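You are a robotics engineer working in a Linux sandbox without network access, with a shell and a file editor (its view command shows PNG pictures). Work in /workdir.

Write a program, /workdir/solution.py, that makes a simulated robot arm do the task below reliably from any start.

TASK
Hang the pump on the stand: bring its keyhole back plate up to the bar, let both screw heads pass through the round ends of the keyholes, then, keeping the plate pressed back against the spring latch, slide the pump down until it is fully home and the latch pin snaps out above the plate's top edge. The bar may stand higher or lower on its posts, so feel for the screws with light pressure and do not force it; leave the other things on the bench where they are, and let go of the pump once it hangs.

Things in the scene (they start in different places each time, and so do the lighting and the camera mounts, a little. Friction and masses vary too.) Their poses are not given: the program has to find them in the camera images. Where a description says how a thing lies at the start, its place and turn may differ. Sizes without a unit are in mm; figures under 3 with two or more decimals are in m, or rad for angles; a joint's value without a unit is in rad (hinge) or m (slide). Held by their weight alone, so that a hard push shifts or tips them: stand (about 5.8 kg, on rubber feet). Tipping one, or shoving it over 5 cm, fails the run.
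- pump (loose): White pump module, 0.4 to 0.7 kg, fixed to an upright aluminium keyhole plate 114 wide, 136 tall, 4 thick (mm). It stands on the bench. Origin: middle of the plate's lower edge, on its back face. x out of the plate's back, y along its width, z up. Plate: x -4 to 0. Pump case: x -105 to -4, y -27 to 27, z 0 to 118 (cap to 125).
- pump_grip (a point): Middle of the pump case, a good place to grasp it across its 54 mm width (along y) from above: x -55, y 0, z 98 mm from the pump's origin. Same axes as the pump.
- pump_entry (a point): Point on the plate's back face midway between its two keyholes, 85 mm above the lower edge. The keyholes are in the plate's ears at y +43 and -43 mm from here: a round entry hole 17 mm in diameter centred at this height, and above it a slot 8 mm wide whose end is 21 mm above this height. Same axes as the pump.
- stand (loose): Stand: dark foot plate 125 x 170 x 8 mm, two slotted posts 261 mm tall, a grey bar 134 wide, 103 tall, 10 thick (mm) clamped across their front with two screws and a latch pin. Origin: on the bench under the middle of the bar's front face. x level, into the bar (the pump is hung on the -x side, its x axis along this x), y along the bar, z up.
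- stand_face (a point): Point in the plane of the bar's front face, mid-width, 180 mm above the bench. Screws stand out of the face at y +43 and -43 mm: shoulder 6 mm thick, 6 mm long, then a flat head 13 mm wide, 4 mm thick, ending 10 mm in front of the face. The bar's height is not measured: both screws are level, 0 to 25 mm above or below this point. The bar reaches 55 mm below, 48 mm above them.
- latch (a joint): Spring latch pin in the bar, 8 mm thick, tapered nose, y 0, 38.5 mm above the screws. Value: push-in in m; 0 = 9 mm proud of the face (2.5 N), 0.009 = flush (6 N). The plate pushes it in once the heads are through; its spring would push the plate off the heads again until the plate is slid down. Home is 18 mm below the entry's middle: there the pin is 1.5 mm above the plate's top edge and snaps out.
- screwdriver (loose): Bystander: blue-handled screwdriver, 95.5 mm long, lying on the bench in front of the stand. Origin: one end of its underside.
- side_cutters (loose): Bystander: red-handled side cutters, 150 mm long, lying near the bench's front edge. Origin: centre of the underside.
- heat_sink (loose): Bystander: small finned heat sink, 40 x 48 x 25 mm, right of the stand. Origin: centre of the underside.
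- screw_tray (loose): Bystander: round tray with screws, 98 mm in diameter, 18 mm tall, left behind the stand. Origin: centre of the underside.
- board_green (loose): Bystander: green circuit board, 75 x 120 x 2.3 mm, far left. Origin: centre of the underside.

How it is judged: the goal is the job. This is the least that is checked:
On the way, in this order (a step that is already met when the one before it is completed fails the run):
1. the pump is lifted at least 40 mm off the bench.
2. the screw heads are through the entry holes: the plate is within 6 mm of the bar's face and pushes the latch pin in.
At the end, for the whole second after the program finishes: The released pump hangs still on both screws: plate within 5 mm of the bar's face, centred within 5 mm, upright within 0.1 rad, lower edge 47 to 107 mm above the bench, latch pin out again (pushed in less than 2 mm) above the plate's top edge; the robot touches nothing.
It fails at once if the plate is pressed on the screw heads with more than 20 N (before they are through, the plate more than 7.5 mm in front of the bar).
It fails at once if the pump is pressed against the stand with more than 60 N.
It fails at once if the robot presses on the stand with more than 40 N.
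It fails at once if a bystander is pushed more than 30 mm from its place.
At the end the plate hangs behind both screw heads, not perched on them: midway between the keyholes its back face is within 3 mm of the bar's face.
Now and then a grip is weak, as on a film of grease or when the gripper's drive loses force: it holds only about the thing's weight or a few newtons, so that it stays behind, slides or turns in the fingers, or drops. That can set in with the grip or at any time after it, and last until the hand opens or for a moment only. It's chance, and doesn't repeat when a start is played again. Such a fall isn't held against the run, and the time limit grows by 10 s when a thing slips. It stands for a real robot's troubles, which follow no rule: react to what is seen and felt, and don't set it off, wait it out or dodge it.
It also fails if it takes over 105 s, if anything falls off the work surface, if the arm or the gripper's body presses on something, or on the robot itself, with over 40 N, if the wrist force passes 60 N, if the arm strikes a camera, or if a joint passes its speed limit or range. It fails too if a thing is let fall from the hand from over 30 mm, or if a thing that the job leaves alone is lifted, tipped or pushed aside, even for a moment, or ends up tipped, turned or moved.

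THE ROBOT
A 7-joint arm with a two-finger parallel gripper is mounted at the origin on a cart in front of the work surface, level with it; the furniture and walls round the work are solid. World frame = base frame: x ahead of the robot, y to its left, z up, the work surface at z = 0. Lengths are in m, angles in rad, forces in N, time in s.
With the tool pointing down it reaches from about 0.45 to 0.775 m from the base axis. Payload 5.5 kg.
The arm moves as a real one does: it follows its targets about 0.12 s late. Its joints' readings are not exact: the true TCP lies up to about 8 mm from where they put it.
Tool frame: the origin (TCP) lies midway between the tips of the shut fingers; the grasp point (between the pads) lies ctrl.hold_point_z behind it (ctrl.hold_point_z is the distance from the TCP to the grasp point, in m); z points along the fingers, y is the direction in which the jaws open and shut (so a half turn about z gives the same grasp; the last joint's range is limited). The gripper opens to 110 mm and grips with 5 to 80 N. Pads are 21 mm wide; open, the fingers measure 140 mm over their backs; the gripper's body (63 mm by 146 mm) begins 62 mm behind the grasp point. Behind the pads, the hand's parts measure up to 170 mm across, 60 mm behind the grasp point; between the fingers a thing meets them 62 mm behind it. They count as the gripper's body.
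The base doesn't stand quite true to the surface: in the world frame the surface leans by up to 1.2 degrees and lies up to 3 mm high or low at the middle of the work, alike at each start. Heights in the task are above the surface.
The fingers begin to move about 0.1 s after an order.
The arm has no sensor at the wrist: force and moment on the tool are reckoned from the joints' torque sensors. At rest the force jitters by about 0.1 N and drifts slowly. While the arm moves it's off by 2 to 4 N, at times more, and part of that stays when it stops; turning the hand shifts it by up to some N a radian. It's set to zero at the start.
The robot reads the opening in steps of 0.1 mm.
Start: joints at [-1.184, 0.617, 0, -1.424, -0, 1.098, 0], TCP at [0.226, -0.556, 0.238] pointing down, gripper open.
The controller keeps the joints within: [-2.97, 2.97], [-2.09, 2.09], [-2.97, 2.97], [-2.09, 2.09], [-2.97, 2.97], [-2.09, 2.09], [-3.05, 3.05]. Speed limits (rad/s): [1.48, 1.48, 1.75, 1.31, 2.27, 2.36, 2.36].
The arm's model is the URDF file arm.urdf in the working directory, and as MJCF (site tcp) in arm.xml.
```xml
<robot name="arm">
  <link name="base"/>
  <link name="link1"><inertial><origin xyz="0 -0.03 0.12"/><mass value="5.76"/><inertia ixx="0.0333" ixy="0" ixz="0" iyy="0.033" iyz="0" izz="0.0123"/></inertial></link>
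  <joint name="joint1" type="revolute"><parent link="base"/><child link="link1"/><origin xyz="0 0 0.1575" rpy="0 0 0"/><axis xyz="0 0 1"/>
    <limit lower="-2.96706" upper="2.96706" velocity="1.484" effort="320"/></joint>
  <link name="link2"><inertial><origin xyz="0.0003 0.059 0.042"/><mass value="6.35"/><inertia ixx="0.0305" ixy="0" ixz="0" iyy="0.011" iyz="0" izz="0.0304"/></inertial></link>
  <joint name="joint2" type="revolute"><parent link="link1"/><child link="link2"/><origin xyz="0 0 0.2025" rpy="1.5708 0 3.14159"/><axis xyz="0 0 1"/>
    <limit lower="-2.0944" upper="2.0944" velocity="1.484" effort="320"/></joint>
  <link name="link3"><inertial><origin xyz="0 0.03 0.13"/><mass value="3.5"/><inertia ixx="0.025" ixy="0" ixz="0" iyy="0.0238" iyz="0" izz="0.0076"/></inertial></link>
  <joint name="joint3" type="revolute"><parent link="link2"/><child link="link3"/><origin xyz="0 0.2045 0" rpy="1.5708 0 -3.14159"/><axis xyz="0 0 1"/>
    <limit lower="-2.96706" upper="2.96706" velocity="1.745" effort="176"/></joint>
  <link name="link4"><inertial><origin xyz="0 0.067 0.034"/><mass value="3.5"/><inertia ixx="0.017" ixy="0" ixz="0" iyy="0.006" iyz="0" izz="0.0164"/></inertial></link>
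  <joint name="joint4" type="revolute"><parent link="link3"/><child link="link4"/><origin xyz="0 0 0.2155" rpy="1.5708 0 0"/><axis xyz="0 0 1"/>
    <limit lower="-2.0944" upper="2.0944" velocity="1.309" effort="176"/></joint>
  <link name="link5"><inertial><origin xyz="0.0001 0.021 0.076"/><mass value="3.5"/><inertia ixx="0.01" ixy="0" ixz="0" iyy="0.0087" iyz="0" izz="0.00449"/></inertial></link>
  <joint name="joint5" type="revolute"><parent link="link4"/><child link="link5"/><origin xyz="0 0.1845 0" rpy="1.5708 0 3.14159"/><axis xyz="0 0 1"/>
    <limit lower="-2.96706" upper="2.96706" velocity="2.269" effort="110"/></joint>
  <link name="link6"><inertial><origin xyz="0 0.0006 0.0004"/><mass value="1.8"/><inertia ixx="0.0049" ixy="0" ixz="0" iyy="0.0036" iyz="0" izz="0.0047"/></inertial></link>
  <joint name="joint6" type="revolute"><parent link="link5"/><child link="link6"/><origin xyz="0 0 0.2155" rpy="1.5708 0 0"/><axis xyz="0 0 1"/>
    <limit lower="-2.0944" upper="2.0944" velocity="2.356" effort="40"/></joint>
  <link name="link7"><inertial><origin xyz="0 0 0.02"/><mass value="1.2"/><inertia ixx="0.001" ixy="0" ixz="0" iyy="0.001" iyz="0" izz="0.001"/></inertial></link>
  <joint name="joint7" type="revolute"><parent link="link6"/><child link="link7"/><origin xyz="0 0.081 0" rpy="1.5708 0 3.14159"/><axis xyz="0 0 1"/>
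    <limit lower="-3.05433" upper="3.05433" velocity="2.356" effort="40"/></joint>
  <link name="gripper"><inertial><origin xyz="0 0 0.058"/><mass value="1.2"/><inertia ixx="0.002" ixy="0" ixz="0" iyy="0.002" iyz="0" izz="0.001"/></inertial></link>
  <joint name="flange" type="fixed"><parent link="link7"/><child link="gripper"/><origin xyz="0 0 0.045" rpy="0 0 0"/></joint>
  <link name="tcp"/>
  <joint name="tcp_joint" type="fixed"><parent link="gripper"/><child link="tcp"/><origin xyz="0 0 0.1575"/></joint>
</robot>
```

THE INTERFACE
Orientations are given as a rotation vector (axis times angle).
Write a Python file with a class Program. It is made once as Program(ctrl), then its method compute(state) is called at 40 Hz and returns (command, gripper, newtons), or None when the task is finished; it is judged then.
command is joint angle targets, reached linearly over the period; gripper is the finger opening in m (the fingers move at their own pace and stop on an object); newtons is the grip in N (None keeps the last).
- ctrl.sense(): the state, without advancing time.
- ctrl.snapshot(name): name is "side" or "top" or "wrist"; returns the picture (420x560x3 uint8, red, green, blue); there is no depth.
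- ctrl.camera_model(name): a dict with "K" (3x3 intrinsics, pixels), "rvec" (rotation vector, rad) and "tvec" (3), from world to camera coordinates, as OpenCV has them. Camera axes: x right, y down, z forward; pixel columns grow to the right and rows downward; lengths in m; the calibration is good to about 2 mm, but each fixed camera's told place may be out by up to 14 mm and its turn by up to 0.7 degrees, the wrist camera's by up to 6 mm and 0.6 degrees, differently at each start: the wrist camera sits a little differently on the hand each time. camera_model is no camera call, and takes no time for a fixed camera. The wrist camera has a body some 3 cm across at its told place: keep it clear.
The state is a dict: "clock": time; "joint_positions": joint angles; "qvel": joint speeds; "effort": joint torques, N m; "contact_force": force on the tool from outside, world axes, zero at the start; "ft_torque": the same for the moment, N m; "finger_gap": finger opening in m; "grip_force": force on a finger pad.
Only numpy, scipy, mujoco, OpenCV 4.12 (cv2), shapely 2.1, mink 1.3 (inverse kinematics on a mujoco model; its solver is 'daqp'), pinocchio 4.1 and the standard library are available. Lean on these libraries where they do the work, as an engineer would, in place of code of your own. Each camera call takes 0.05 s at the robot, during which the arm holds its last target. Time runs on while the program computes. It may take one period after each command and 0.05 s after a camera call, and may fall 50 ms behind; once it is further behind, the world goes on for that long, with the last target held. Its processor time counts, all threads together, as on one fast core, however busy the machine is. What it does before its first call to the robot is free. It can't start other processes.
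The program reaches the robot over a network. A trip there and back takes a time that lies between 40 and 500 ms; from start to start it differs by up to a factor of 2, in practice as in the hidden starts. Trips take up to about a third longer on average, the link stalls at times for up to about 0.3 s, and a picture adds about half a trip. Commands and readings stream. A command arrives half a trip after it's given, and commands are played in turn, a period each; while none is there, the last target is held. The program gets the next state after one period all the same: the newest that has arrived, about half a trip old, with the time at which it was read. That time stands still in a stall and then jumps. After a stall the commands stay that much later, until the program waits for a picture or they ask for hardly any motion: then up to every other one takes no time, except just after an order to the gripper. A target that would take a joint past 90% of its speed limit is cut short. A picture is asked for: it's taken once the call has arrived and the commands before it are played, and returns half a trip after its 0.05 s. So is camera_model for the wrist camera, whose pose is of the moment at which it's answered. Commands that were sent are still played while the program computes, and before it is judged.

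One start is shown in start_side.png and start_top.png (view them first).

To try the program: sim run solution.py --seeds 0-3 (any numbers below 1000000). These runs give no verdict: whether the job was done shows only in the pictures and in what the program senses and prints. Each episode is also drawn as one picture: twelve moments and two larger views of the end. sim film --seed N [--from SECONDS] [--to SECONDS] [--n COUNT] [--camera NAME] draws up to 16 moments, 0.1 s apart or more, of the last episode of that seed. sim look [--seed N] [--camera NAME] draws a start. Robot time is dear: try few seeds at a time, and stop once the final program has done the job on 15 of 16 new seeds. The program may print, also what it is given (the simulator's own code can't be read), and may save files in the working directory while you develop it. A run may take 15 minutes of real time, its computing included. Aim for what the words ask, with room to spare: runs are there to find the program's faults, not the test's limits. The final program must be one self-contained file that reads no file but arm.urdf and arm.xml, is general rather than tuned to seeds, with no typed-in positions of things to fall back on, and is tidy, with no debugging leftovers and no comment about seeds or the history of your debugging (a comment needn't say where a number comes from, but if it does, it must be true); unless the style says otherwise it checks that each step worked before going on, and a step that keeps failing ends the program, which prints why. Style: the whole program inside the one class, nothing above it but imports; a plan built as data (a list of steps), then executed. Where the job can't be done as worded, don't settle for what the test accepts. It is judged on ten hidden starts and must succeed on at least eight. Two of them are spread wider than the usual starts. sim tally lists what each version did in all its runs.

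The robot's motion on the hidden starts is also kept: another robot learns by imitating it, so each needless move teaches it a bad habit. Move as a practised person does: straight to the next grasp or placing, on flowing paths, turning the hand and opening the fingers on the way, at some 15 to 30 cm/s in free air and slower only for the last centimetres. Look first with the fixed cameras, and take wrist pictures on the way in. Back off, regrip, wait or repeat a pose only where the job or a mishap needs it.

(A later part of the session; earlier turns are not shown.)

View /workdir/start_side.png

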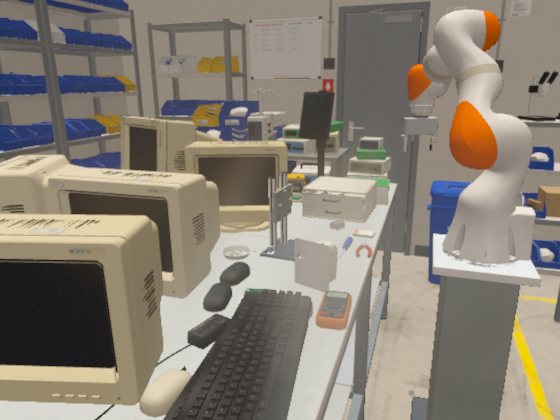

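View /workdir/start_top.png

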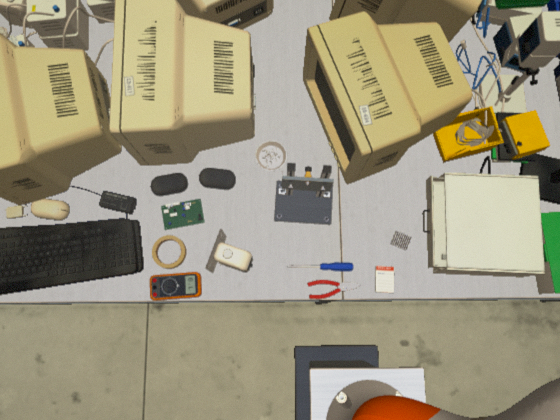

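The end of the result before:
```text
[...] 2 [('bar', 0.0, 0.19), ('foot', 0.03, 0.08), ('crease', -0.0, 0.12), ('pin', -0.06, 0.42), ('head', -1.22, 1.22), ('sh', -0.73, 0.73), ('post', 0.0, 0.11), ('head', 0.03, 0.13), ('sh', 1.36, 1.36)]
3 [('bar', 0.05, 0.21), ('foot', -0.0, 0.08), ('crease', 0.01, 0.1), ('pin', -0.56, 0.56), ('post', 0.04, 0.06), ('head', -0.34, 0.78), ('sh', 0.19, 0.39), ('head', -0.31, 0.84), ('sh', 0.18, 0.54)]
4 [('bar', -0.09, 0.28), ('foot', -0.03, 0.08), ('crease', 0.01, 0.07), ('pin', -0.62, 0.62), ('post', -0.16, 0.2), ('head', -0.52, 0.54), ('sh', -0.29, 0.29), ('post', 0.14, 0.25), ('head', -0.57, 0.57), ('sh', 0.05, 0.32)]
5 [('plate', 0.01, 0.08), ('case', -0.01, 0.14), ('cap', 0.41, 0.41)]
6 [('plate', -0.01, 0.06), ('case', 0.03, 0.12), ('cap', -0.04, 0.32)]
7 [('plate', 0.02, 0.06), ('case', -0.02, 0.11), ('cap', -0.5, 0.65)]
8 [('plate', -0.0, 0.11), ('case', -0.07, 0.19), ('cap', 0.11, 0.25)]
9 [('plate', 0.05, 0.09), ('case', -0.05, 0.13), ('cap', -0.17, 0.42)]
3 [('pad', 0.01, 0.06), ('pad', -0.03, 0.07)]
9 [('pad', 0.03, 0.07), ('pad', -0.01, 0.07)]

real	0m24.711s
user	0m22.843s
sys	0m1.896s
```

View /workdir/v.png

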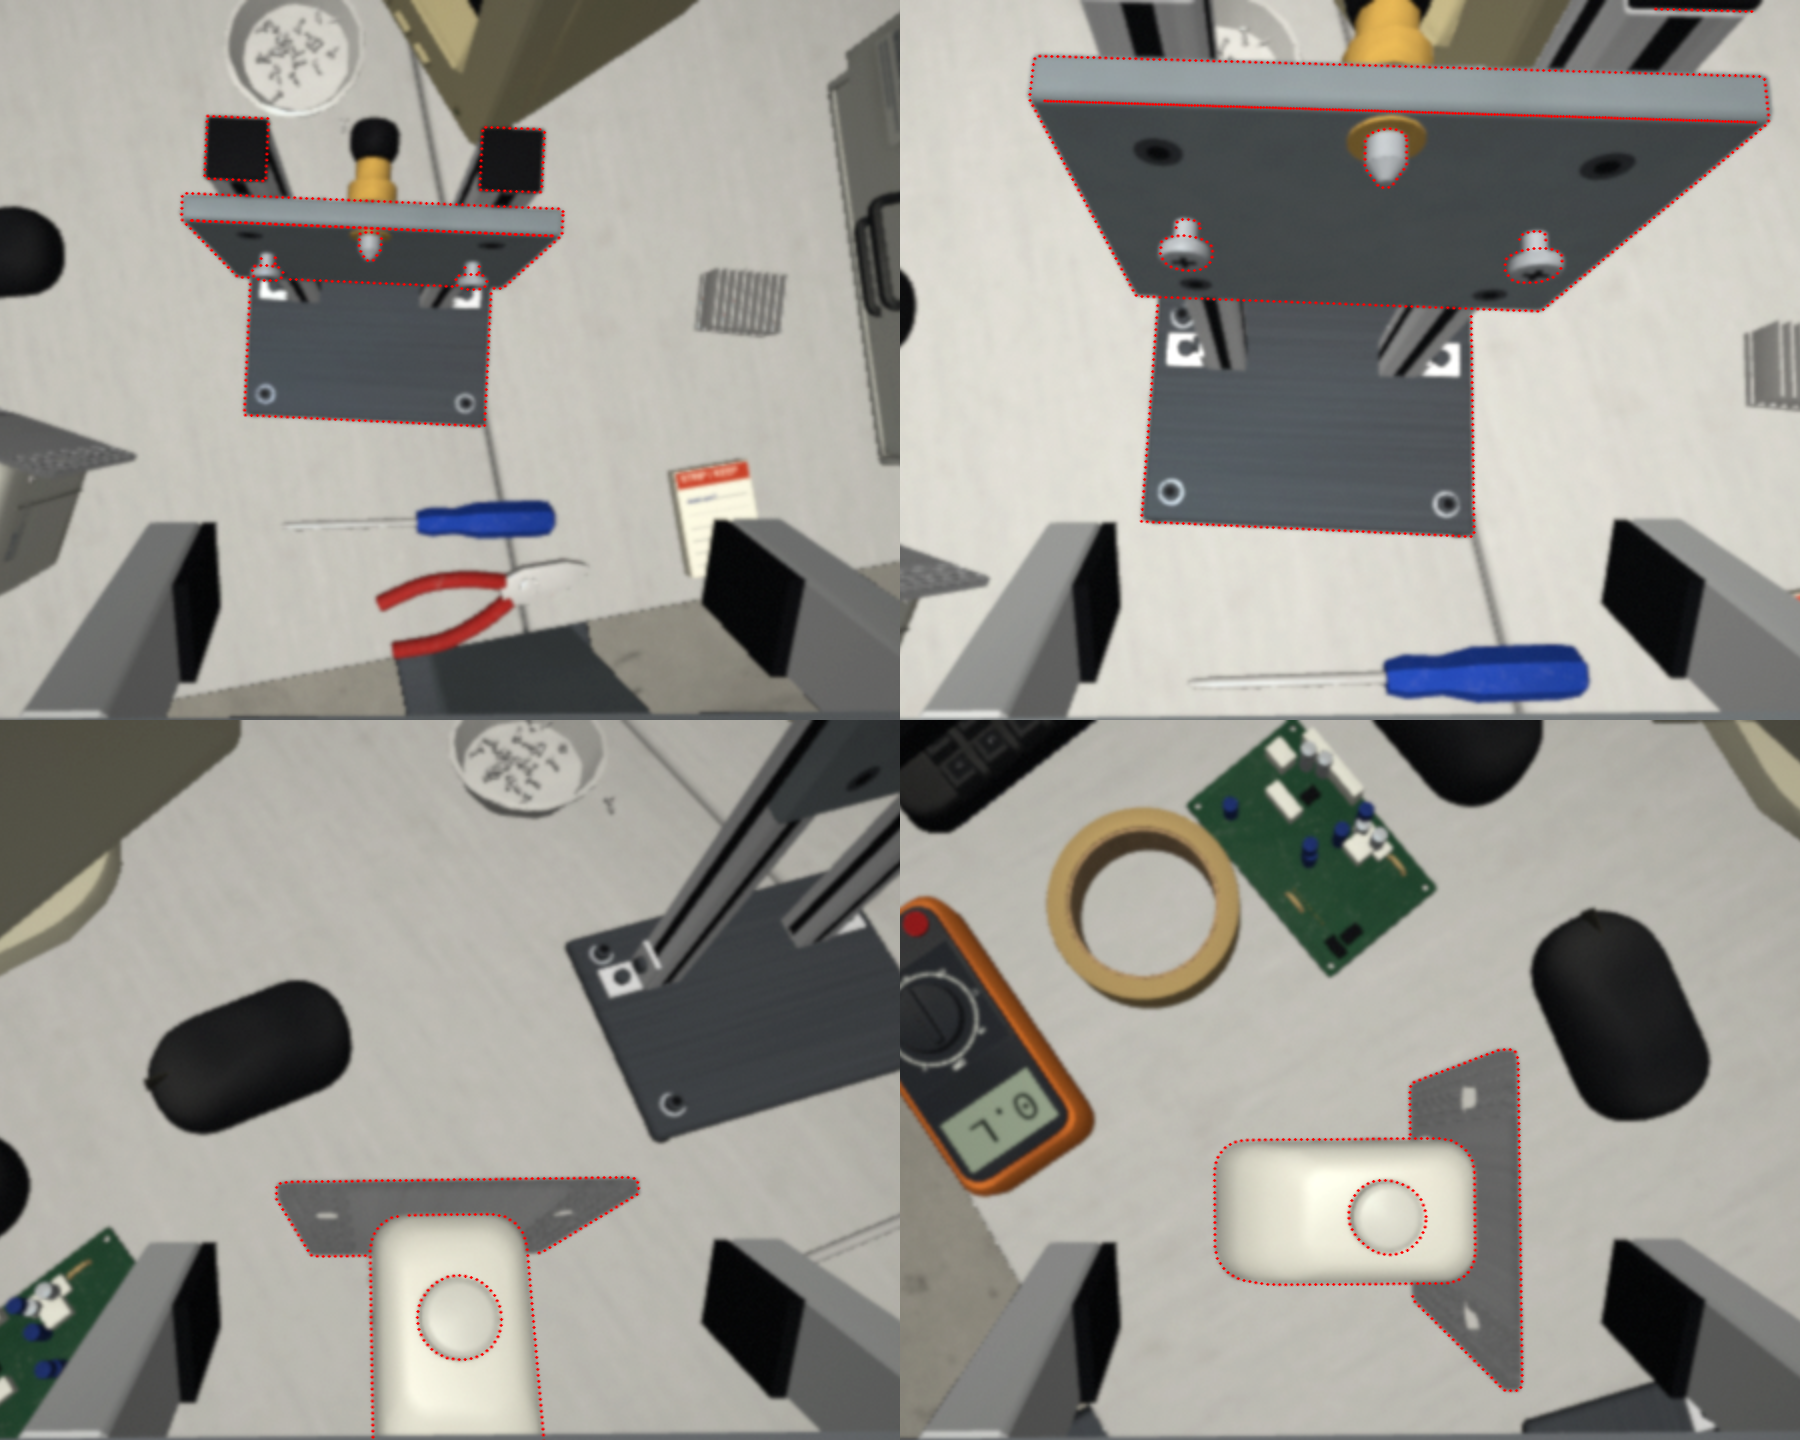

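```bash
cd /workdir; ls looks | wc -l; cat > solution.py <<'E'
import itertools
from collections import deque
from types import SimpleNamespace

import cv2
import mink
import mujoco
import numpy as np
from scipy.interpolate import BSpline, CubicSpline
from scipy.ndimage import gaussian_filter1d
from scipy.spatial.transform import Rotation


class Program:
    """Hangs the pump on the stand's two screws.

    Poses are 4x4 matrices. The bar frame has the stand's axes and lies on the bar's face,
    midway between the screws. Things are located by fitting outlines of their parts to the
    edges in a picture. Steps are generators that yield one command per period.
    """

    class Setback(Exception):
        """A step did not work; `resume` names the step to go on with, or None to give up."""

        def __init__(self, why, resume=None):
            super().__init__(why)
            self.resume = resume

    PERIOD = 0.025
    JOINT_SPEED = 0.7 * np.array([1.48, 1.48, 1.75, 1.31, 2.27, 2.36, 2.36])
    AIR_SPEED = 0.28
    GRIP_FORCE = 70.0
    CASE_WIDTH = 0.054
    READY_GAP = 0.085
    GRIP_POINT = (-0.055, 0.0, 0.098)
    ENTRY_HEIGHT = 0.085
    HOME_DROP = 0.018
    MID_RISE = 0.180
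    TILT = 0.27          # the hand leans back so that its camera sees the bar and clears the posts
    STANDOFF = (-0.028, 0.0, 0.012)

    def __init__(self, ctrl):
        self.ctrl = ctrl
        cv2.setNumThreads(1)
        self.build_arm()
        self.build_shapes()
        self.state = ctrl.sense()
        self.q = np.array(self.state["joint_positions"])
        self.gap = 0.11
        self.forces = deque(maxlen=4)
        self.tilt = self.TILT
        self.plan = [
            ("survey", self.survey),
            ("view stand", self.view_stand),
            ("view pump", self.view_pump),
            ("grasp", self.grasp),
            ("carry", self.carry),
            ("enter", self.enter),
        ]
        self.commands = self.execute()

    def compute(self, state):
        self.state = state
        self.forces.append(np.array(state["contact_force"]))
        return next(self.commands, None)

    def execute(self):
        for name, step in self.plan:
            yield from step() or ()

    # ------------------------------------------------------------------ steps

    def survey(self):
        """Find the stand and the pump with the top camera."""
        wrist = self.ctrl.camera_model("wrist")
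        self.wrist_k = np.array(wrist["K"])
        self.mount = np.linalg.inv(self.tool_pose(self.q)) @ self.camera_pose(wrist)
        view = self.top_view()
        self.rise = self.MID_RISE
        self.bar = self.scan(view, self.stand_shape, np.arange(-0.8, 0.81, 0.16), self.rise).pose
        self.pump = self.scan(view, self.pump_shape, np.arange(36) * np.pi / 18, 0.0).pose

    def view_stand(self):
        """Measure the camera's mount and the stand, in passing."""
        station = self.bar @ self.shift(-0.06, 0.0, 0.035) @ self.grip_offset()
        yield from self.travel([station])
        view = yield from self.wrist_view()
        pads = self.locate(view, self.pad_shape, [view.tool], 24, 0.004, 0.005)
        self.mount = np.linalg.inv(pads.pose) @ view.camera
        view.camera = view.tool @ self.mount
        guesses = [self.turned(self.bar @ self.shift(0, 0, dz), yaw)
                   for yaw in (-0.05, 0.0, 0.05) for dz in (-0.018, 0.0, 0.018)]
        found = self.locate(view, self.stand_shape, guesses, 60, 0.02, 0.03, 0.02)
        foot = self.bar @ self.shift(0, 0, -self.rise)
        self.bar, self.rise = found.pose, found.rise
        self.pump = self.bar @ self.shift(0, 0, -self.rise) @ np.linalg.inv(foot) @ self.pump
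        self.tilt = self.reachable_tilt()

    def view_pump(self):
        hover = self.shift(0, 0, 0.085) @ self.pump @ self.grip_offset()
        via = hover.copy()
        via[2, 3] = max(hover[2, 3], self.tool_pose(self.q)[2, 3])
        self.gap = self.READY_GAP
        yield from self.travel([via, hover])
        view = yield from self.wrist_view()
        guesses = [self.turned(self.pump, yaw) for yaw in (-0.12, -0.06, 0.0, 0.06, 0.12)]
        self.pump = self.locate(view, self.pump_shape, guesses, 50, 0.01, 0.008).pose

    def grasp(self):
        goal = self.pump @ self.grip_offset()
        yield from self.travel([self.shift(0, 0, 0.05) @ goal, goal], speed=0.15)
        self.gap = 0.0
        yield from self.hold(2.0, until=self.gripping)
        self.held = np.linalg.inv(self.grip_offset())
        view = yield from self.wrist_view()
        found = self.locate(view, self.pump_shape, [view.tool @ self.held], 24, 0.003, 0.01)
        self.held = np.linalg.inv(view.tool) @ found.pose

    def carry(self):
        here = self.tool_pose(self.q)
        goal = self.presenting(*self.STANDOFF)
        lifted = here.copy()
        lifted[2, 3] += 0.11
        yield from self.travel([lifted, self.presenting(-0.06, 0.07, 0.012), goal], speed=0.22)
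        view = yield from self.wrist_view()
        found = self.locate(view, self.pump_shape, [view.tool @ self.held], 8, 0.002, 0.01)
        self.held = np.linalg.inv(view.tool) @ found.pose
        view.blockers += self.boxes(self.pump_shape, found.pose)
        found = self.locate(view, self.stand_shape, [self.bar], 16, 0.003, 0.005, 0.001)
        self.bar, self.rise = found.pose, found.rise

    def enter(self):
        yield from self.travel([self.presenting(-0.022, 0, 0), self.presenting(-0.014, 0, 0)], speed=0.05)

    # ------------------------------------------------------------------ task geometry

    def grip_offset(self, tilt=None):
        """The tool's pose in the pump's frame, with the wrist camera on the plate's side."""
        turn = (0.0, np.pi - (self.tilt if tilt is None else tilt), 0.0)
        return self.shift(*self.GRIP_POINT, turn) @ self.shift(0, 0, self.ctrl.hold_point_z)

    def presenting(self, x, y, z):
        """The tool pose that puts the held pump's entry point at (x, y, z) in the bar frame."""
        return self.bar @ self.shift(x, y, z - self.ENTRY_HEIGHT) @ np.linalg.inv(self.held)

    def reachable_tilt(self):
        """The largest lean of the hand that leaves the elbow room in front of the bar."""
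        for tilt in np.linspace(self.TILT, 0.09, 7):
            pose = self.bar @ self.shift(-0.035, 0, -self.ENTRY_HEIGHT) @ self.grip_offset(tilt)
            if self.posture_for(pose)[3] > -2.04:
                break
        return tilt

    def gripping(self):
        return abs(self.state["finger_gap"] - self.CASE_WIDTH) < 0.004 and self.state["grip_force"] > 0.6 * self.GRIP_FORCE

    @staticmethod
    def shift(x, y, z, turn=(0.0, 0.0, 0.0)):
        pose = np.eye(4)
        pose[:3, :3] = cv2.Rodrigues(np.array(turn, float))[0]
        pose[:3, 3] = x, y, z
        return pose

    def turned(self, pose, yaw):
        return pose @ self.shift(0, 0, 0, (0, 0, yaw))

    @staticmethod
    def apply(pose, points):
        return points @ pose[:3, :3].T + pose[:3, 3]

    # ------------------------------------------------------------------ motion

    def build_arm(self):
        self.model = mujoco.MjModel.from_xml_path("arm.xml")
        self.model.jnt_range[:] += (0.025, -0.025)
        self.arm = mink.Configuration(self.model)
        self.tool_task = mink.FrameTask("tcp", "site", position_cost=1.0, orientation_cost=0.2)
        self.elbow_task = mink.PostureTask(self.model, cost=[0, 0, 2e-3, 0, 0, 0, 0])
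        self.limits = [mink.ConfigurationLimit(self.model)]

    def tool_pose(self, q):
        self.arm.update(np.array(q))
        return self.arm.get_transform_frame_to_world("tcp", "site").as_matrix()

    def solve(self, pose, seed, elbow, rounds=3):
        """Inverse kinematics from `seed`, with joint 3 drawn towards `elbow`."""
        self.arm.update(seed)
        self.tool_task.set_target(mink.SE3.from_matrix(pose))
        self.elbow_task.set_target(np.full(7, elbow))
        for _ in range(rounds):
            step = mink.solve_ik(self.arm, [self.tool_task, self.elbow_task], 1.0, "daqp",
                                 damping=1e-7, limits=self.limits)
            size = np.abs(step).max()
            self.arm.integrate_inplace(step, 0.3 / max(size, 0.3))
            if size < 1e-4:
                break
        return self.arm.q.copy()

    def coordinates(self, pose, last_joint=0.0):
        """Position, heading, lean and roll of a tool pose; the heading suits the last joint's angle."""
        upright = pose[:3, :3] @ np.diag([-1.0, 1.0, -1.0])
        heading, lean, roll = Rotation.from_matrix(upright).as_euler("ZYX")
        centre = np.arctan2(pose[1, 3], pose[0, 3]) - last_joint
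        heading = centre + (heading - centre + np.pi) % (2 * np.pi) - np.pi
        return np.r_[pose[:3, 3], heading, lean, roll]

    def posture_for(self, pose):
        bearing = np.arctan2(pose[1, 3], pose[0, 3])
        last = np.clip(bearing - self.coordinates(pose)[3], -3.0, 3.0)
        return self.solve(pose, np.array([bearing, 0.7, 0.0, -1.6, 0.0, 0.9, last]), 0.0, 20)

    def travel(self, poses, speed=AIR_SPEED, until=None):
        """Move along a smooth curve to the last pose, rounding off the corners at the others."""
        start = self.coordinates(self.tool_pose(self.q), self.q[6])
        corners = [start]
        for pose in poses:
            corner = self.coordinates(pose)
            if abs(abs(corner[3] - corners[-1][3]) - 2 * np.pi) < 0.1:
                corner = self.coordinates(pose, self.q[6])
            corners.append(corner)
        degree = min(2, len(poses))
        knots = np.r_[[0.0] * degree, np.linspace(0, 1, len(corners) - degree + 1), [1.0] * degree]
        path = BSpline(knots, np.array(corners), degree)(np.linspace(0, 1, 25))
        turning = abs(corners[-1][3] - start[3]) > 0.3
        elbows = np.linspace(self.q[2], self.posture_for(poses[-1])[2] if turning else self.q[2], len(path))
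        joints = [self.q]
        for point, elbow in zip(path[1:], elbows[1:]):
            pose = self.shift(*point[:3])
            pose[:3, :3] = Rotation.from_euler("ZYX", point[3:]).as_matrix() @ np.diag([-1.0, 1.0, -1.0])
            joints.append(self.solve(pose, joints[-1], elbow))
        spans = np.maximum(np.linalg.norm(np.diff(path[:, :3], axis=0), axis=1) / speed,
                           (np.abs(np.diff(joints, axis=0)) / self.JOINT_SPEED).max(axis=1))
        times = np.r_[0.0, np.cumsum(spans + 1e-4)]
        curve = CubicSpline(times, joints)
        steady = np.r_[np.zeros(10), np.arange(0, times[-1], self.PERIOD), np.full(11, times[-1])]
        ramped = gaussian_filter1d(steady, 4.0, mode="nearest", radius=10)
        targets = gaussian_filter1d(curve(np.pad(ramped, 3, mode="edge")), 1.5, axis=0, mode="nearest", radius=3)
        for index, self.q in enumerate(targets):
            yield self.command()
            if until and until():
                for ahead in (1, 2, 2, 3, 3, 3):
                    self.q = (self.q + targets[min(index + ahead, len(targets) - 1)]) / 2
                    yield self.command()
                return True
        return False

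    def hold(self, seconds, until=None):
        for _ in range(round(seconds / self.PERIOD)):
            yield self.command()
            if until and until():
                return True
        return False

    def command(self):
        return self.q, self.gap, self.GRIP_FORCE

    # ------------------------------------------------------------------ shapes

    def build_shapes(self):
        """Describe each thing as convex parts, in mm.

        A part's contrast is 1 if it is brighter than what lies round it, -1 if darker and 0 if
        that varies. Grounded parts of the stand are measured from the bench, not from the screws.
        """
        quarter = np.linspace(0, np.pi / 2, 5)
        octant = np.array([(np.cos(e) * np.cos(a), np.cos(e) * np.sin(a), np.sin(e))
                           for e in quarter for a in quarter])

        def box(xs, ys, zs, radius=0.0):
            middle, half = np.mean([xs, ys, zs], axis=1), np.ptp([xs, ys, zs], axis=1) / 2
            return np.vstack([middle + np.array(side) * (half - radius + octant * radius)
                              for side in itertools.product((-1, 1), repeat=3)])

        def rings(axis, centre, *sections):
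            angles = np.arange(20) * np.pi / 10
            circle = np.c_[np.cos(angles), np.sin(angles)]
            return np.vstack([np.insert(centre + radius * circle, axis, at, axis=1) for at, radius in sections])

        def part(name, points, contrast, weight=1.0, grounded=False):
            points = np.unique(np.round(points, 3), axis=0) / 1000
            return SimpleNamespace(name=name, points=points, contrast=contrast, weight=weight, grounded=grounded,
                                   low=points.min(axis=0) - 3e-4, high=points.max(axis=0) + 3e-4)

        case = [box((-103 + 14 * (1 - np.cos(a)), -4), (-27.4, 27.4), (0, 99.5 + 14 * np.sin(a)), 12.0)
                for a in quarter[::2]]
        self.pump_shape = [
            part("plate", box((-4, 0), (-57, 57), (0, 136), np.array([0.0, 5.8, 5.8])), -1),
            part("case", np.vstack(case), 0, 0.25),
            part("cap", rings(2, (-40.5, 0), (114, 12.5), (125, 12.5)), 0, 0.05),
        ]
        self.stand_shape = [
            part("bar", box((0, 10), (-67, 67), (-55, 48), 1.2), 0),
            part("crease", box((0, 0), (-64, 64), (47.8, 47.8)), 0, 0.5),
            part("pin", rings(0, (0, 38.5), (0, 4), (-5, 4), (-9, 1.5)), 1, 0.2),
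            part("foot", box((-71.4, 53.6), (-85, 85), (0, 8)), -1, grounded=True),
        ]
        for side in (-1, 1):
            self.stand_shape += [
                part("screw", rings(0, (43 * side, 0), (-6, 6.3), (-8.5, 6.3), (-10, 5)), 1, 0.2),
                part("post", box((10.3, 30.3), (45 * side - 10, 45 * side + 10), (259, 261)), -1, 0.5, True),
            ]
        self.pad_shape = [part("pad", box((-10.5, 10.5), (55.2 * side, 58 * side), (-27.2, -0.6)), -1)
                          for side in (-1, 1)]

    @staticmethod
    def boxes(shape, pose):
        return [(np.linalg.inv(pose), part.low, part.high) for part in shape]

    # ------------------------------------------------------------------ vision

    def camera_pose(self, model):
        return np.linalg.inv(self.shift(*np.ravel(model["tvec"]), np.ravel(model["rvec"])))

    @staticmethod
    def make_view(image, k, camera, blockers=(), tool=None):
        grey = cv2.GaussianBlur(image.astype(np.float32).mean(axis=2), (0, 0), 0.6)
        soft = cv2.GaussianBlur(grey, (0, 0), 1.0)
        slope = np.dstack([cv2.Sobel(soft, -1, 1, 0), cv2.Sobel(soft, -1, 0, 1)]) / 8
        slope /= np.linalg.norm(slope, axis=2, keepdims=True) + 3.0
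        return SimpleNamespace(image=image, grey=grey, slope=slope, k=k, camera=camera,
                               blockers=list(blockers), tool=tool)

    def top_view(self):
        model = self.ctrl.camera_model("top")
        return self.make_view(self.ctrl.snapshot("top"), np.array(model["K"]), self.camera_pose(model))

    def wrist_view(self):
        """Take a wrist picture once the arm has caught up; the hand's own parts block the view."""
        yield from self.hold(0.15)
        image = self.ctrl.snapshot("wrist")
        self.state = self.ctrl.sense()
        tool = self.tool_pose(self.state["joint_positions"])
        inner = self.state["finger_gap"] / 2
        hand = [((-0.034, -0.09, -0.13), (0.034, 0.09, -0.070)),
                ((-0.013, inner - 0.002, -0.075), (0.013, inner + 0.018, 0.002)),
                ((-0.013, -inner - 0.018, -0.075), (0.013, 0.002 - inner, 0.002))]
        blockers = [(np.linalg.inv(tool), np.array(low), np.array(high)) for low, high in hand]
        return self.make_view(image, self.wrist_k, tool @ self.mount, blockers, tool)

    @staticmethod
    def project(view, points):
        local = (points - view.camera[:3, 3]) @ view.camera[:3, :3]
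        depth = np.maximum(local[:, 2], 0.01)
        return local[:, :2] / depth[:, None] * np.diag(view.k)[:2] + view.k[:2, 2], depth

    def outline(self, view, shape, pose, rise, spacing):
        """Sample the visible outline of a shape: world points, pixels, outward normals, part numbers."""
        frames = [pose @ self.shift(0, 0, -rise) if part.grounded else pose for part in shape]
        samples = []
        for number, (part, frame) in enumerate(zip(shape, frames)):
            points = self.apply(frame, part.points)
            pixels, depth = self.project(view, points)
            hull = cv2.convexHull(pixels.astype(np.float32), returnPoints=False)[:, 0]
            after = np.roll(hull, -1)
            sides = pixels[after] - pixels[hull]
            lengths = np.hypot(*sides.T) + 1e-9
            along = np.r_[0.0, np.cumsum(lengths)]
            at = np.arange(spacing / 2, min(along[-1], 3000), spacing)
            side = np.searchsorted(along, at) - 1
            a, b, t = hull[side], after[side], (at - along[side]) / lengths[side]
            t = t * depth[a] / (t * depth[a] + (1 - t) * depth[b])
            samples.append(np.c_[points[a] + (points[b] - points[a]) * t[:, None],
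                                 sides[side, ::-1] * (1, -1) / lengths[side, None], np.full(len(at), number)])
        samples = np.vstack(samples)
        points, numbers = samples[:, :3], samples[:, 5].astype(int)
        pixels, _ = self.project(view, points)
        seen = np.all((pixels > 4) & (pixels < np.array(view.grey.shape[::-1]) - 5), axis=1)
        eye = view.camera[:3, 3]
        for number, (part, frame) in enumerate(zip(shape, frames)):
            if part.name not in ("crease", "foot"):
                seen &= (numbers == number) | ~self.behind(eye, points, np.linalg.inv(frame), part.low, part.high)
        for blocker in view.blockers:
            seen &= ~self.behind(eye, points, *blocker)
        return points[seen], pixels[seen], samples[seen, 3:5], numbers[seen]

    def behind(self, eye, points, to_box, low, high):
        """Which of the points a box hides from the eye."""
        eye = self.apply(to_box, eye)
        rays = self.apply(to_box, points) - eye + 1e-12
        first, second = (low - eye) / rays, (high - eye) / rays
        near, far = np.minimum(first, second).max(axis=1), np.maximum(first, second).min(axis=1)
        return (near < far) & (far > 0) & (near < 1 - 0.002 / np.linalg.norm(rays, axis=1))

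    def slide(self, view, shape, pose, reach, spacing=8):
        """Shift a pose sideways by up to `reach` pixels to where its outline meets most edges."""
        points, pixels, normals, numbers = self.outline(view, shape, pose, self.rise, spacing)
        if len(points) < 12:
            return 0.0, pose
        reach += reach % 2
        if getattr(view, "reach", None) != reach:
            padded = np.pad(view.slope, ((reach, reach), (reach, reach), (0, 0)))
            view.windows = np.lib.stride_tricks.sliding_window_view(padded, (2 * reach + 1,) * 2, (0, 1))[..., ::2, ::2]
            view.reach = reach
        columns, rows = np.round(pixels).astype(int).T
        outward = np.einsum("nk,nkij->nij", normals.astype(np.float32), view.windows[rows, columns])
        contrast = np.array([part.contrast for part in shape], np.float32)[numbers, None, None]
        score = (outward * np.where(contrast == 0, outward, -contrast * np.abs(outward))).mean(axis=0)
        row, column = np.unravel_index(score.argmax(), score.shape)
        centre = points.mean(axis=0)
        pixel = self.project(view, centre[None])[0][0] + (2 * column - reach, 2 * row - reach)
        return score.max(), self.shift(*(self.at_height(view, pixel, centre[2]) - centre)) @ pose

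    @staticmethod
    def at_height(view, pixel, height):
        ray = view.camera[:3, :3] @ np.linalg.solve(view.k, np.r_[pixel, 1.0])
        return view.camera[:3, 3] + ray * (height - view.camera[2, 3]) / ray[2]

    @staticmethod
    def edges(view, pixels, normals, contrast, reach):
        """The offset along each normal of the likeliest edge within reach, and whether there is one."""
        steps = np.arange(-reach - 1, reach + 1.01, 0.5)
        grid = (pixels[:, None] + normals[:, None] * steps[:, None]).astype(np.float32)
        profile = cv2.remap(view.grey, grid[..., 0], grid[..., 1], cv2.INTER_CUBIC, borderMode=cv2.BORDER_REPLICATE)
        fall = profile[:, :-2] - profile[:, 2:]
        fall = np.where(contrast[:, None] == 0, np.abs(fall), fall * contrast[:, None])
        before, middle, after, steps = fall[:, :-2], fall[:, 1:-1], fall[:, 2:], steps[2:-2]
        peaks = (middle > before) & (middle >= after) & (middle > 2.5)
        merit = peaks * np.minimum(middle, 15.0) * np.exp(-0.5 * (steps / reach) ** 2)
        best = np.arange(len(merit)), merit.argmax(axis=1)
        bend = np.minimum(before[best] - 2 * middle[best] + after[best], -1e-6)
        return steps[best[1]] + 0.25 * (before[best] - after[best]) / bend, peaks[best]

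    def fit(self, view, shape, pose, place_doubt, lean_doubt, rise_doubt=1e-5, reaches=(7, 5, 3, 2, 1.5)):
        """Refine a pose against the picture's edges, within the given doubts about the guess."""
        stiffness = 1 / np.r_[np.ones(3) * place_doubt, lean_doubt, lean_doubt, 0.1, rise_doubt] ** 2
        contrast, weight, grounded = np.array([(p.contrast, p.weight, p.grounded) for p in shape]).T
        pose, rise, moved = pose.copy(), self.rise, np.zeros(7)
        pivot = np.mean([shape[0].low, shape[0].high], axis=0)
        for reach in reaches:
            points, pixels, normals, numbers = self.outline(view, shape, pose, rise, 3)
            if len(points) < 12:
                return SimpleNamespace(pose=pose, rise=rise, support=0.0, parts={})
            offsets, found = self.edges(view, pixels, normals, contrast[numbers], reach)
            depth = self.project(view, points)[1]
            across = np.c_[normals * np.diag(view.k)[:2], -((pixels - view.k[:2, 2]) * normals).sum(axis=1)]
            pull = across @ view.camera[:3, :3].T / depth[:, None]
            centre = self.apply(pose, pivot)
            jacobian = np.c_[pull, np.cross(points - centre, pull), -grounded[numbers] * (pull @ pose[:3, 2])]
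            step = np.zeros(7)
            for scale in (0.5 * reach, 0.3 * reach, 0.2 * reach, 0.2 * reach):
                trust = found * weight[numbers] / (1 + ((offsets - jacobian @ step) / scale) ** 2) / (3 * scale) ** 2
                step = np.linalg.solve(jacobian.T * trust @ jacobian + np.diag(stiffness),
                                       jacobian.T * trust @ offsets - stiffness * moved)
            moved += step
            pose = self.shift(*(centre + step[:3]), step[3:6]) @ self.shift(*-centre) @ pose
            rise += step[6]
        matched = found & (np.abs(offsets - jacobian @ step) < 1.0)
        parts = {shape[n].name: matched[numbers == n].mean() for n in np.unique(numbers)}
        return SimpleNamespace(pose=pose, rise=rise, parts=parts, support=np.average(matched, weights=weight[numbers]))

    def locate(self, view, shape, guesses, reach, *doubts):
        """Fit a shape, starting from the guess that matches best within `reach` pixels."""
        if shape is self.pad_shape:
            view = SimpleNamespace(**{**vars(view), "blockers": []})
        _, pose = max((self.slide(view, shape, guess, reach) for guess in guesses), key=lambda match: match[0])
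        return self.fit(view, shape, pose, *doubts)

    def scan(self, view, shape, yaws, height):
        """Search the arm's whole reach in the top picture for an upright thing."""
        matches = []
        for radius, bearing in itertools.product((0.52, 0.67), np.arange(-1.0, 1.01, 0.25)):
            place = self.shift(radius * np.cos(bearing), radius * np.sin(bearing), height)
            matches += [self.slide(view, shape, self.turned(place, yaw), 30, 5) for yaw in yaws]
        matches.sort(key=lambda match: -match[0])
        fits = [self.fit(view, shape, self.slide(view, shape, pose, 30, 5)[1], (0.01, 0.01, 0.003), 0.002,
                         reaches=(3, 2, 2, 1.5)) for _, pose in matches[:8]]
        return max(fits, key=lambda found: found.support)
E
cat > tt.py <<'E'
import pickle,numpy as np,cv2,time,sys
from solution import Program
class C:
    hold_point_z=.0125
    def sense(s): return dict(joint_positions=[-1.184,.617,0,-1.424,0,1.098,0])
P=Program(C());P.rise=.18
m=pickle.load(open('d/probe_0.pk','rb'))['top_m']
ims=[];a,b=map(int,sys.argv[1:3])
for s in range(a,b):
    im=cv2.imread(f'looks/top_{s}.png');v=P.make_view(im[:,:,::-1],m['K'],P.camera_pose(m));t=time.time()
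    A=P.scan(v,P.stand_shape,np.arange(-.8,.81,.16),.18);B=P.scan(v,P.pump_shape,np.arange(36)*np.pi/18,0)
    y=lambda T:np.arctan2(T[1,0],T[0,0])
    print(s,round(time.time()-t,2),A.pose[:3,3].round(3),round(y(A.pose),2),round(A.support,2),(B.pose@[-.055,0,0,1])[:2].round(3),round(y(B.pose),2),round(B.support,2))
    im=cv2.resize(im,None,fx=1.5,fy=1.5)
    for sh,F in((P.stand_shape,A),(P.pump_shape,B)):
        for u in P.outline(v,sh,F.pose,.18,2)[1]: im[int(u[1]*1.5+.75),int(u[0]*1.5+.75)]=(0,0,255)
    im=im[210:460,240:620].copy();cv2.putText(im,str(s),(5,20),0,.7,(255,255,0),2);ims.append(im)
cv2.imwrite('v.png',np.vstack([np.hstack(ims[i:i+5]) for i in range(0,len(ims),5)]))
E
export OMP_NUM_THREADS=1 OPENBLAS_NUM_THREADS=1; python tt.py 0 30
```

View /workdir/v.png

```text
141
0 2.61 [0.592 0.127 0.181] -0.24 0.68 [0.508 0.387] -0.53 0.9
1 2.58 [0.663 0.215 0.18 ] 0.27 0.62 [0.479 0.307] -2.23 0.99
2 2.43 [0.594 0.039 0.18 ] -0.2 0.81 [0.517 0.439] -1.37 0.86
3 2.44 [0.587 0.099 0.179] 0.04 0.67 [0.497 0.306] -2.85 1.0
4 2.53 [ 0.401 -0.594  0.18 ] 0.13 0.79 [0.443 0.354] -0.12 0.97
5 2.99 [0.618 0.052 0.179] -0.08 0.86 [0.483 0.436] -1.9 0.96
6 2.39 [ 0.503 -0.598  0.18 ] -0.08 0.76 [0.492 0.286] 0.96 0.97
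7 2.41 [0.631 0.159 0.181] -0.12 0.82 [0.541 0.379] -2.38 0.93
8 2.4 [0.582 0.049 0.18 ] 0.23 0.81 [0.452 0.372] -0.2 0.94
9 2.35 [ 0.448 -0.609  0.18 ] -0.13 0.89 [0.492 0.387] -0.06 0.94
10 2.57 [0.617 0.065 0.18 ] -0.09 0.58 [0.427 0.407] -0.17 0.97
11 2.38 [ 0.447 -0.62   0.18 ] -0.09 1.0 [0.5   0.403] -2.28 0.99
12 2.36 [0.619 0.152 0.179] -0.17 0.79 [0.482 0.279] 3.07 0.97
13 2.3 [0.644 0.171 0.18 ] -0.09 0.74 [0.496 0.399] -0.03 0.82
14 2.26 [ 0.448 -0.621  0.18 ] -0.06 1.0 [0.571 0.317] 1.63 0.88
15 2.28 [ 0.434 -0.618  0.18 ] -0.11 1.0 [0.563 0.393] 2.57 0.95
16 2.4 [0.549 0.171 0.179] -0.11 0.83 [0.54  0.383] -2.13 1.0
17 2.28 [0.616 0.117 0.18 ] -0.05 0.88 [0.525 0.324] -1.84 0.98
18 2.29 [ 0.446 -0.604  0.18 ] -0.11 0.84 [0.507 0.243] 0.77 0.95
19 2.21 [ 0.524 -0.599  0.18 ] -0.05 0.81 [ 0.39  -0.524] -1.57 0.81
20 2.24 [0.613 0.09  0.179] 0.03 0.85 [0.506 0.35 ] 0.19 0.92
21 2.34 [ 0.496 -0.586  0.18 ] -0.06 0.75 [0.432 0.413] 0.06 0.98
22 2.32 [0.588 0.004 0.179] 0.04 0.84 [0.527 0.38 ] 0.78 0.95
23 2.26 [0.618 0.085 0.178] -0.12 0.85 [0.569 0.335] -2.12 0.95
24 2.28 [0.597 0.079 0.18 ] 0.0 0.63 [0.554 0.277] -1.76 0.9
25 2.31 [0.605 0.141 0.179] 0.02 0.85 [0.441 0.305] -0.06 0.93
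26 2.33 [ 0.496 -0.597  0.18 ] -0.09 0.86 [ 0.349 -0.514] -1.56 0.89
27 2.22 [0.568 0.126 0.179] -0.11 0.9 [0.51  0.296] 1.51 0.96
28 2.3 [0.639 0.1   0.179] -0.16 0.79 [0.472 0.24 ] 1.72 0.92
29 2.39 [ 0.444 -0.607  0.18 ] -0.08 0.89 [0.415 0.297] 0.31 0.98
```

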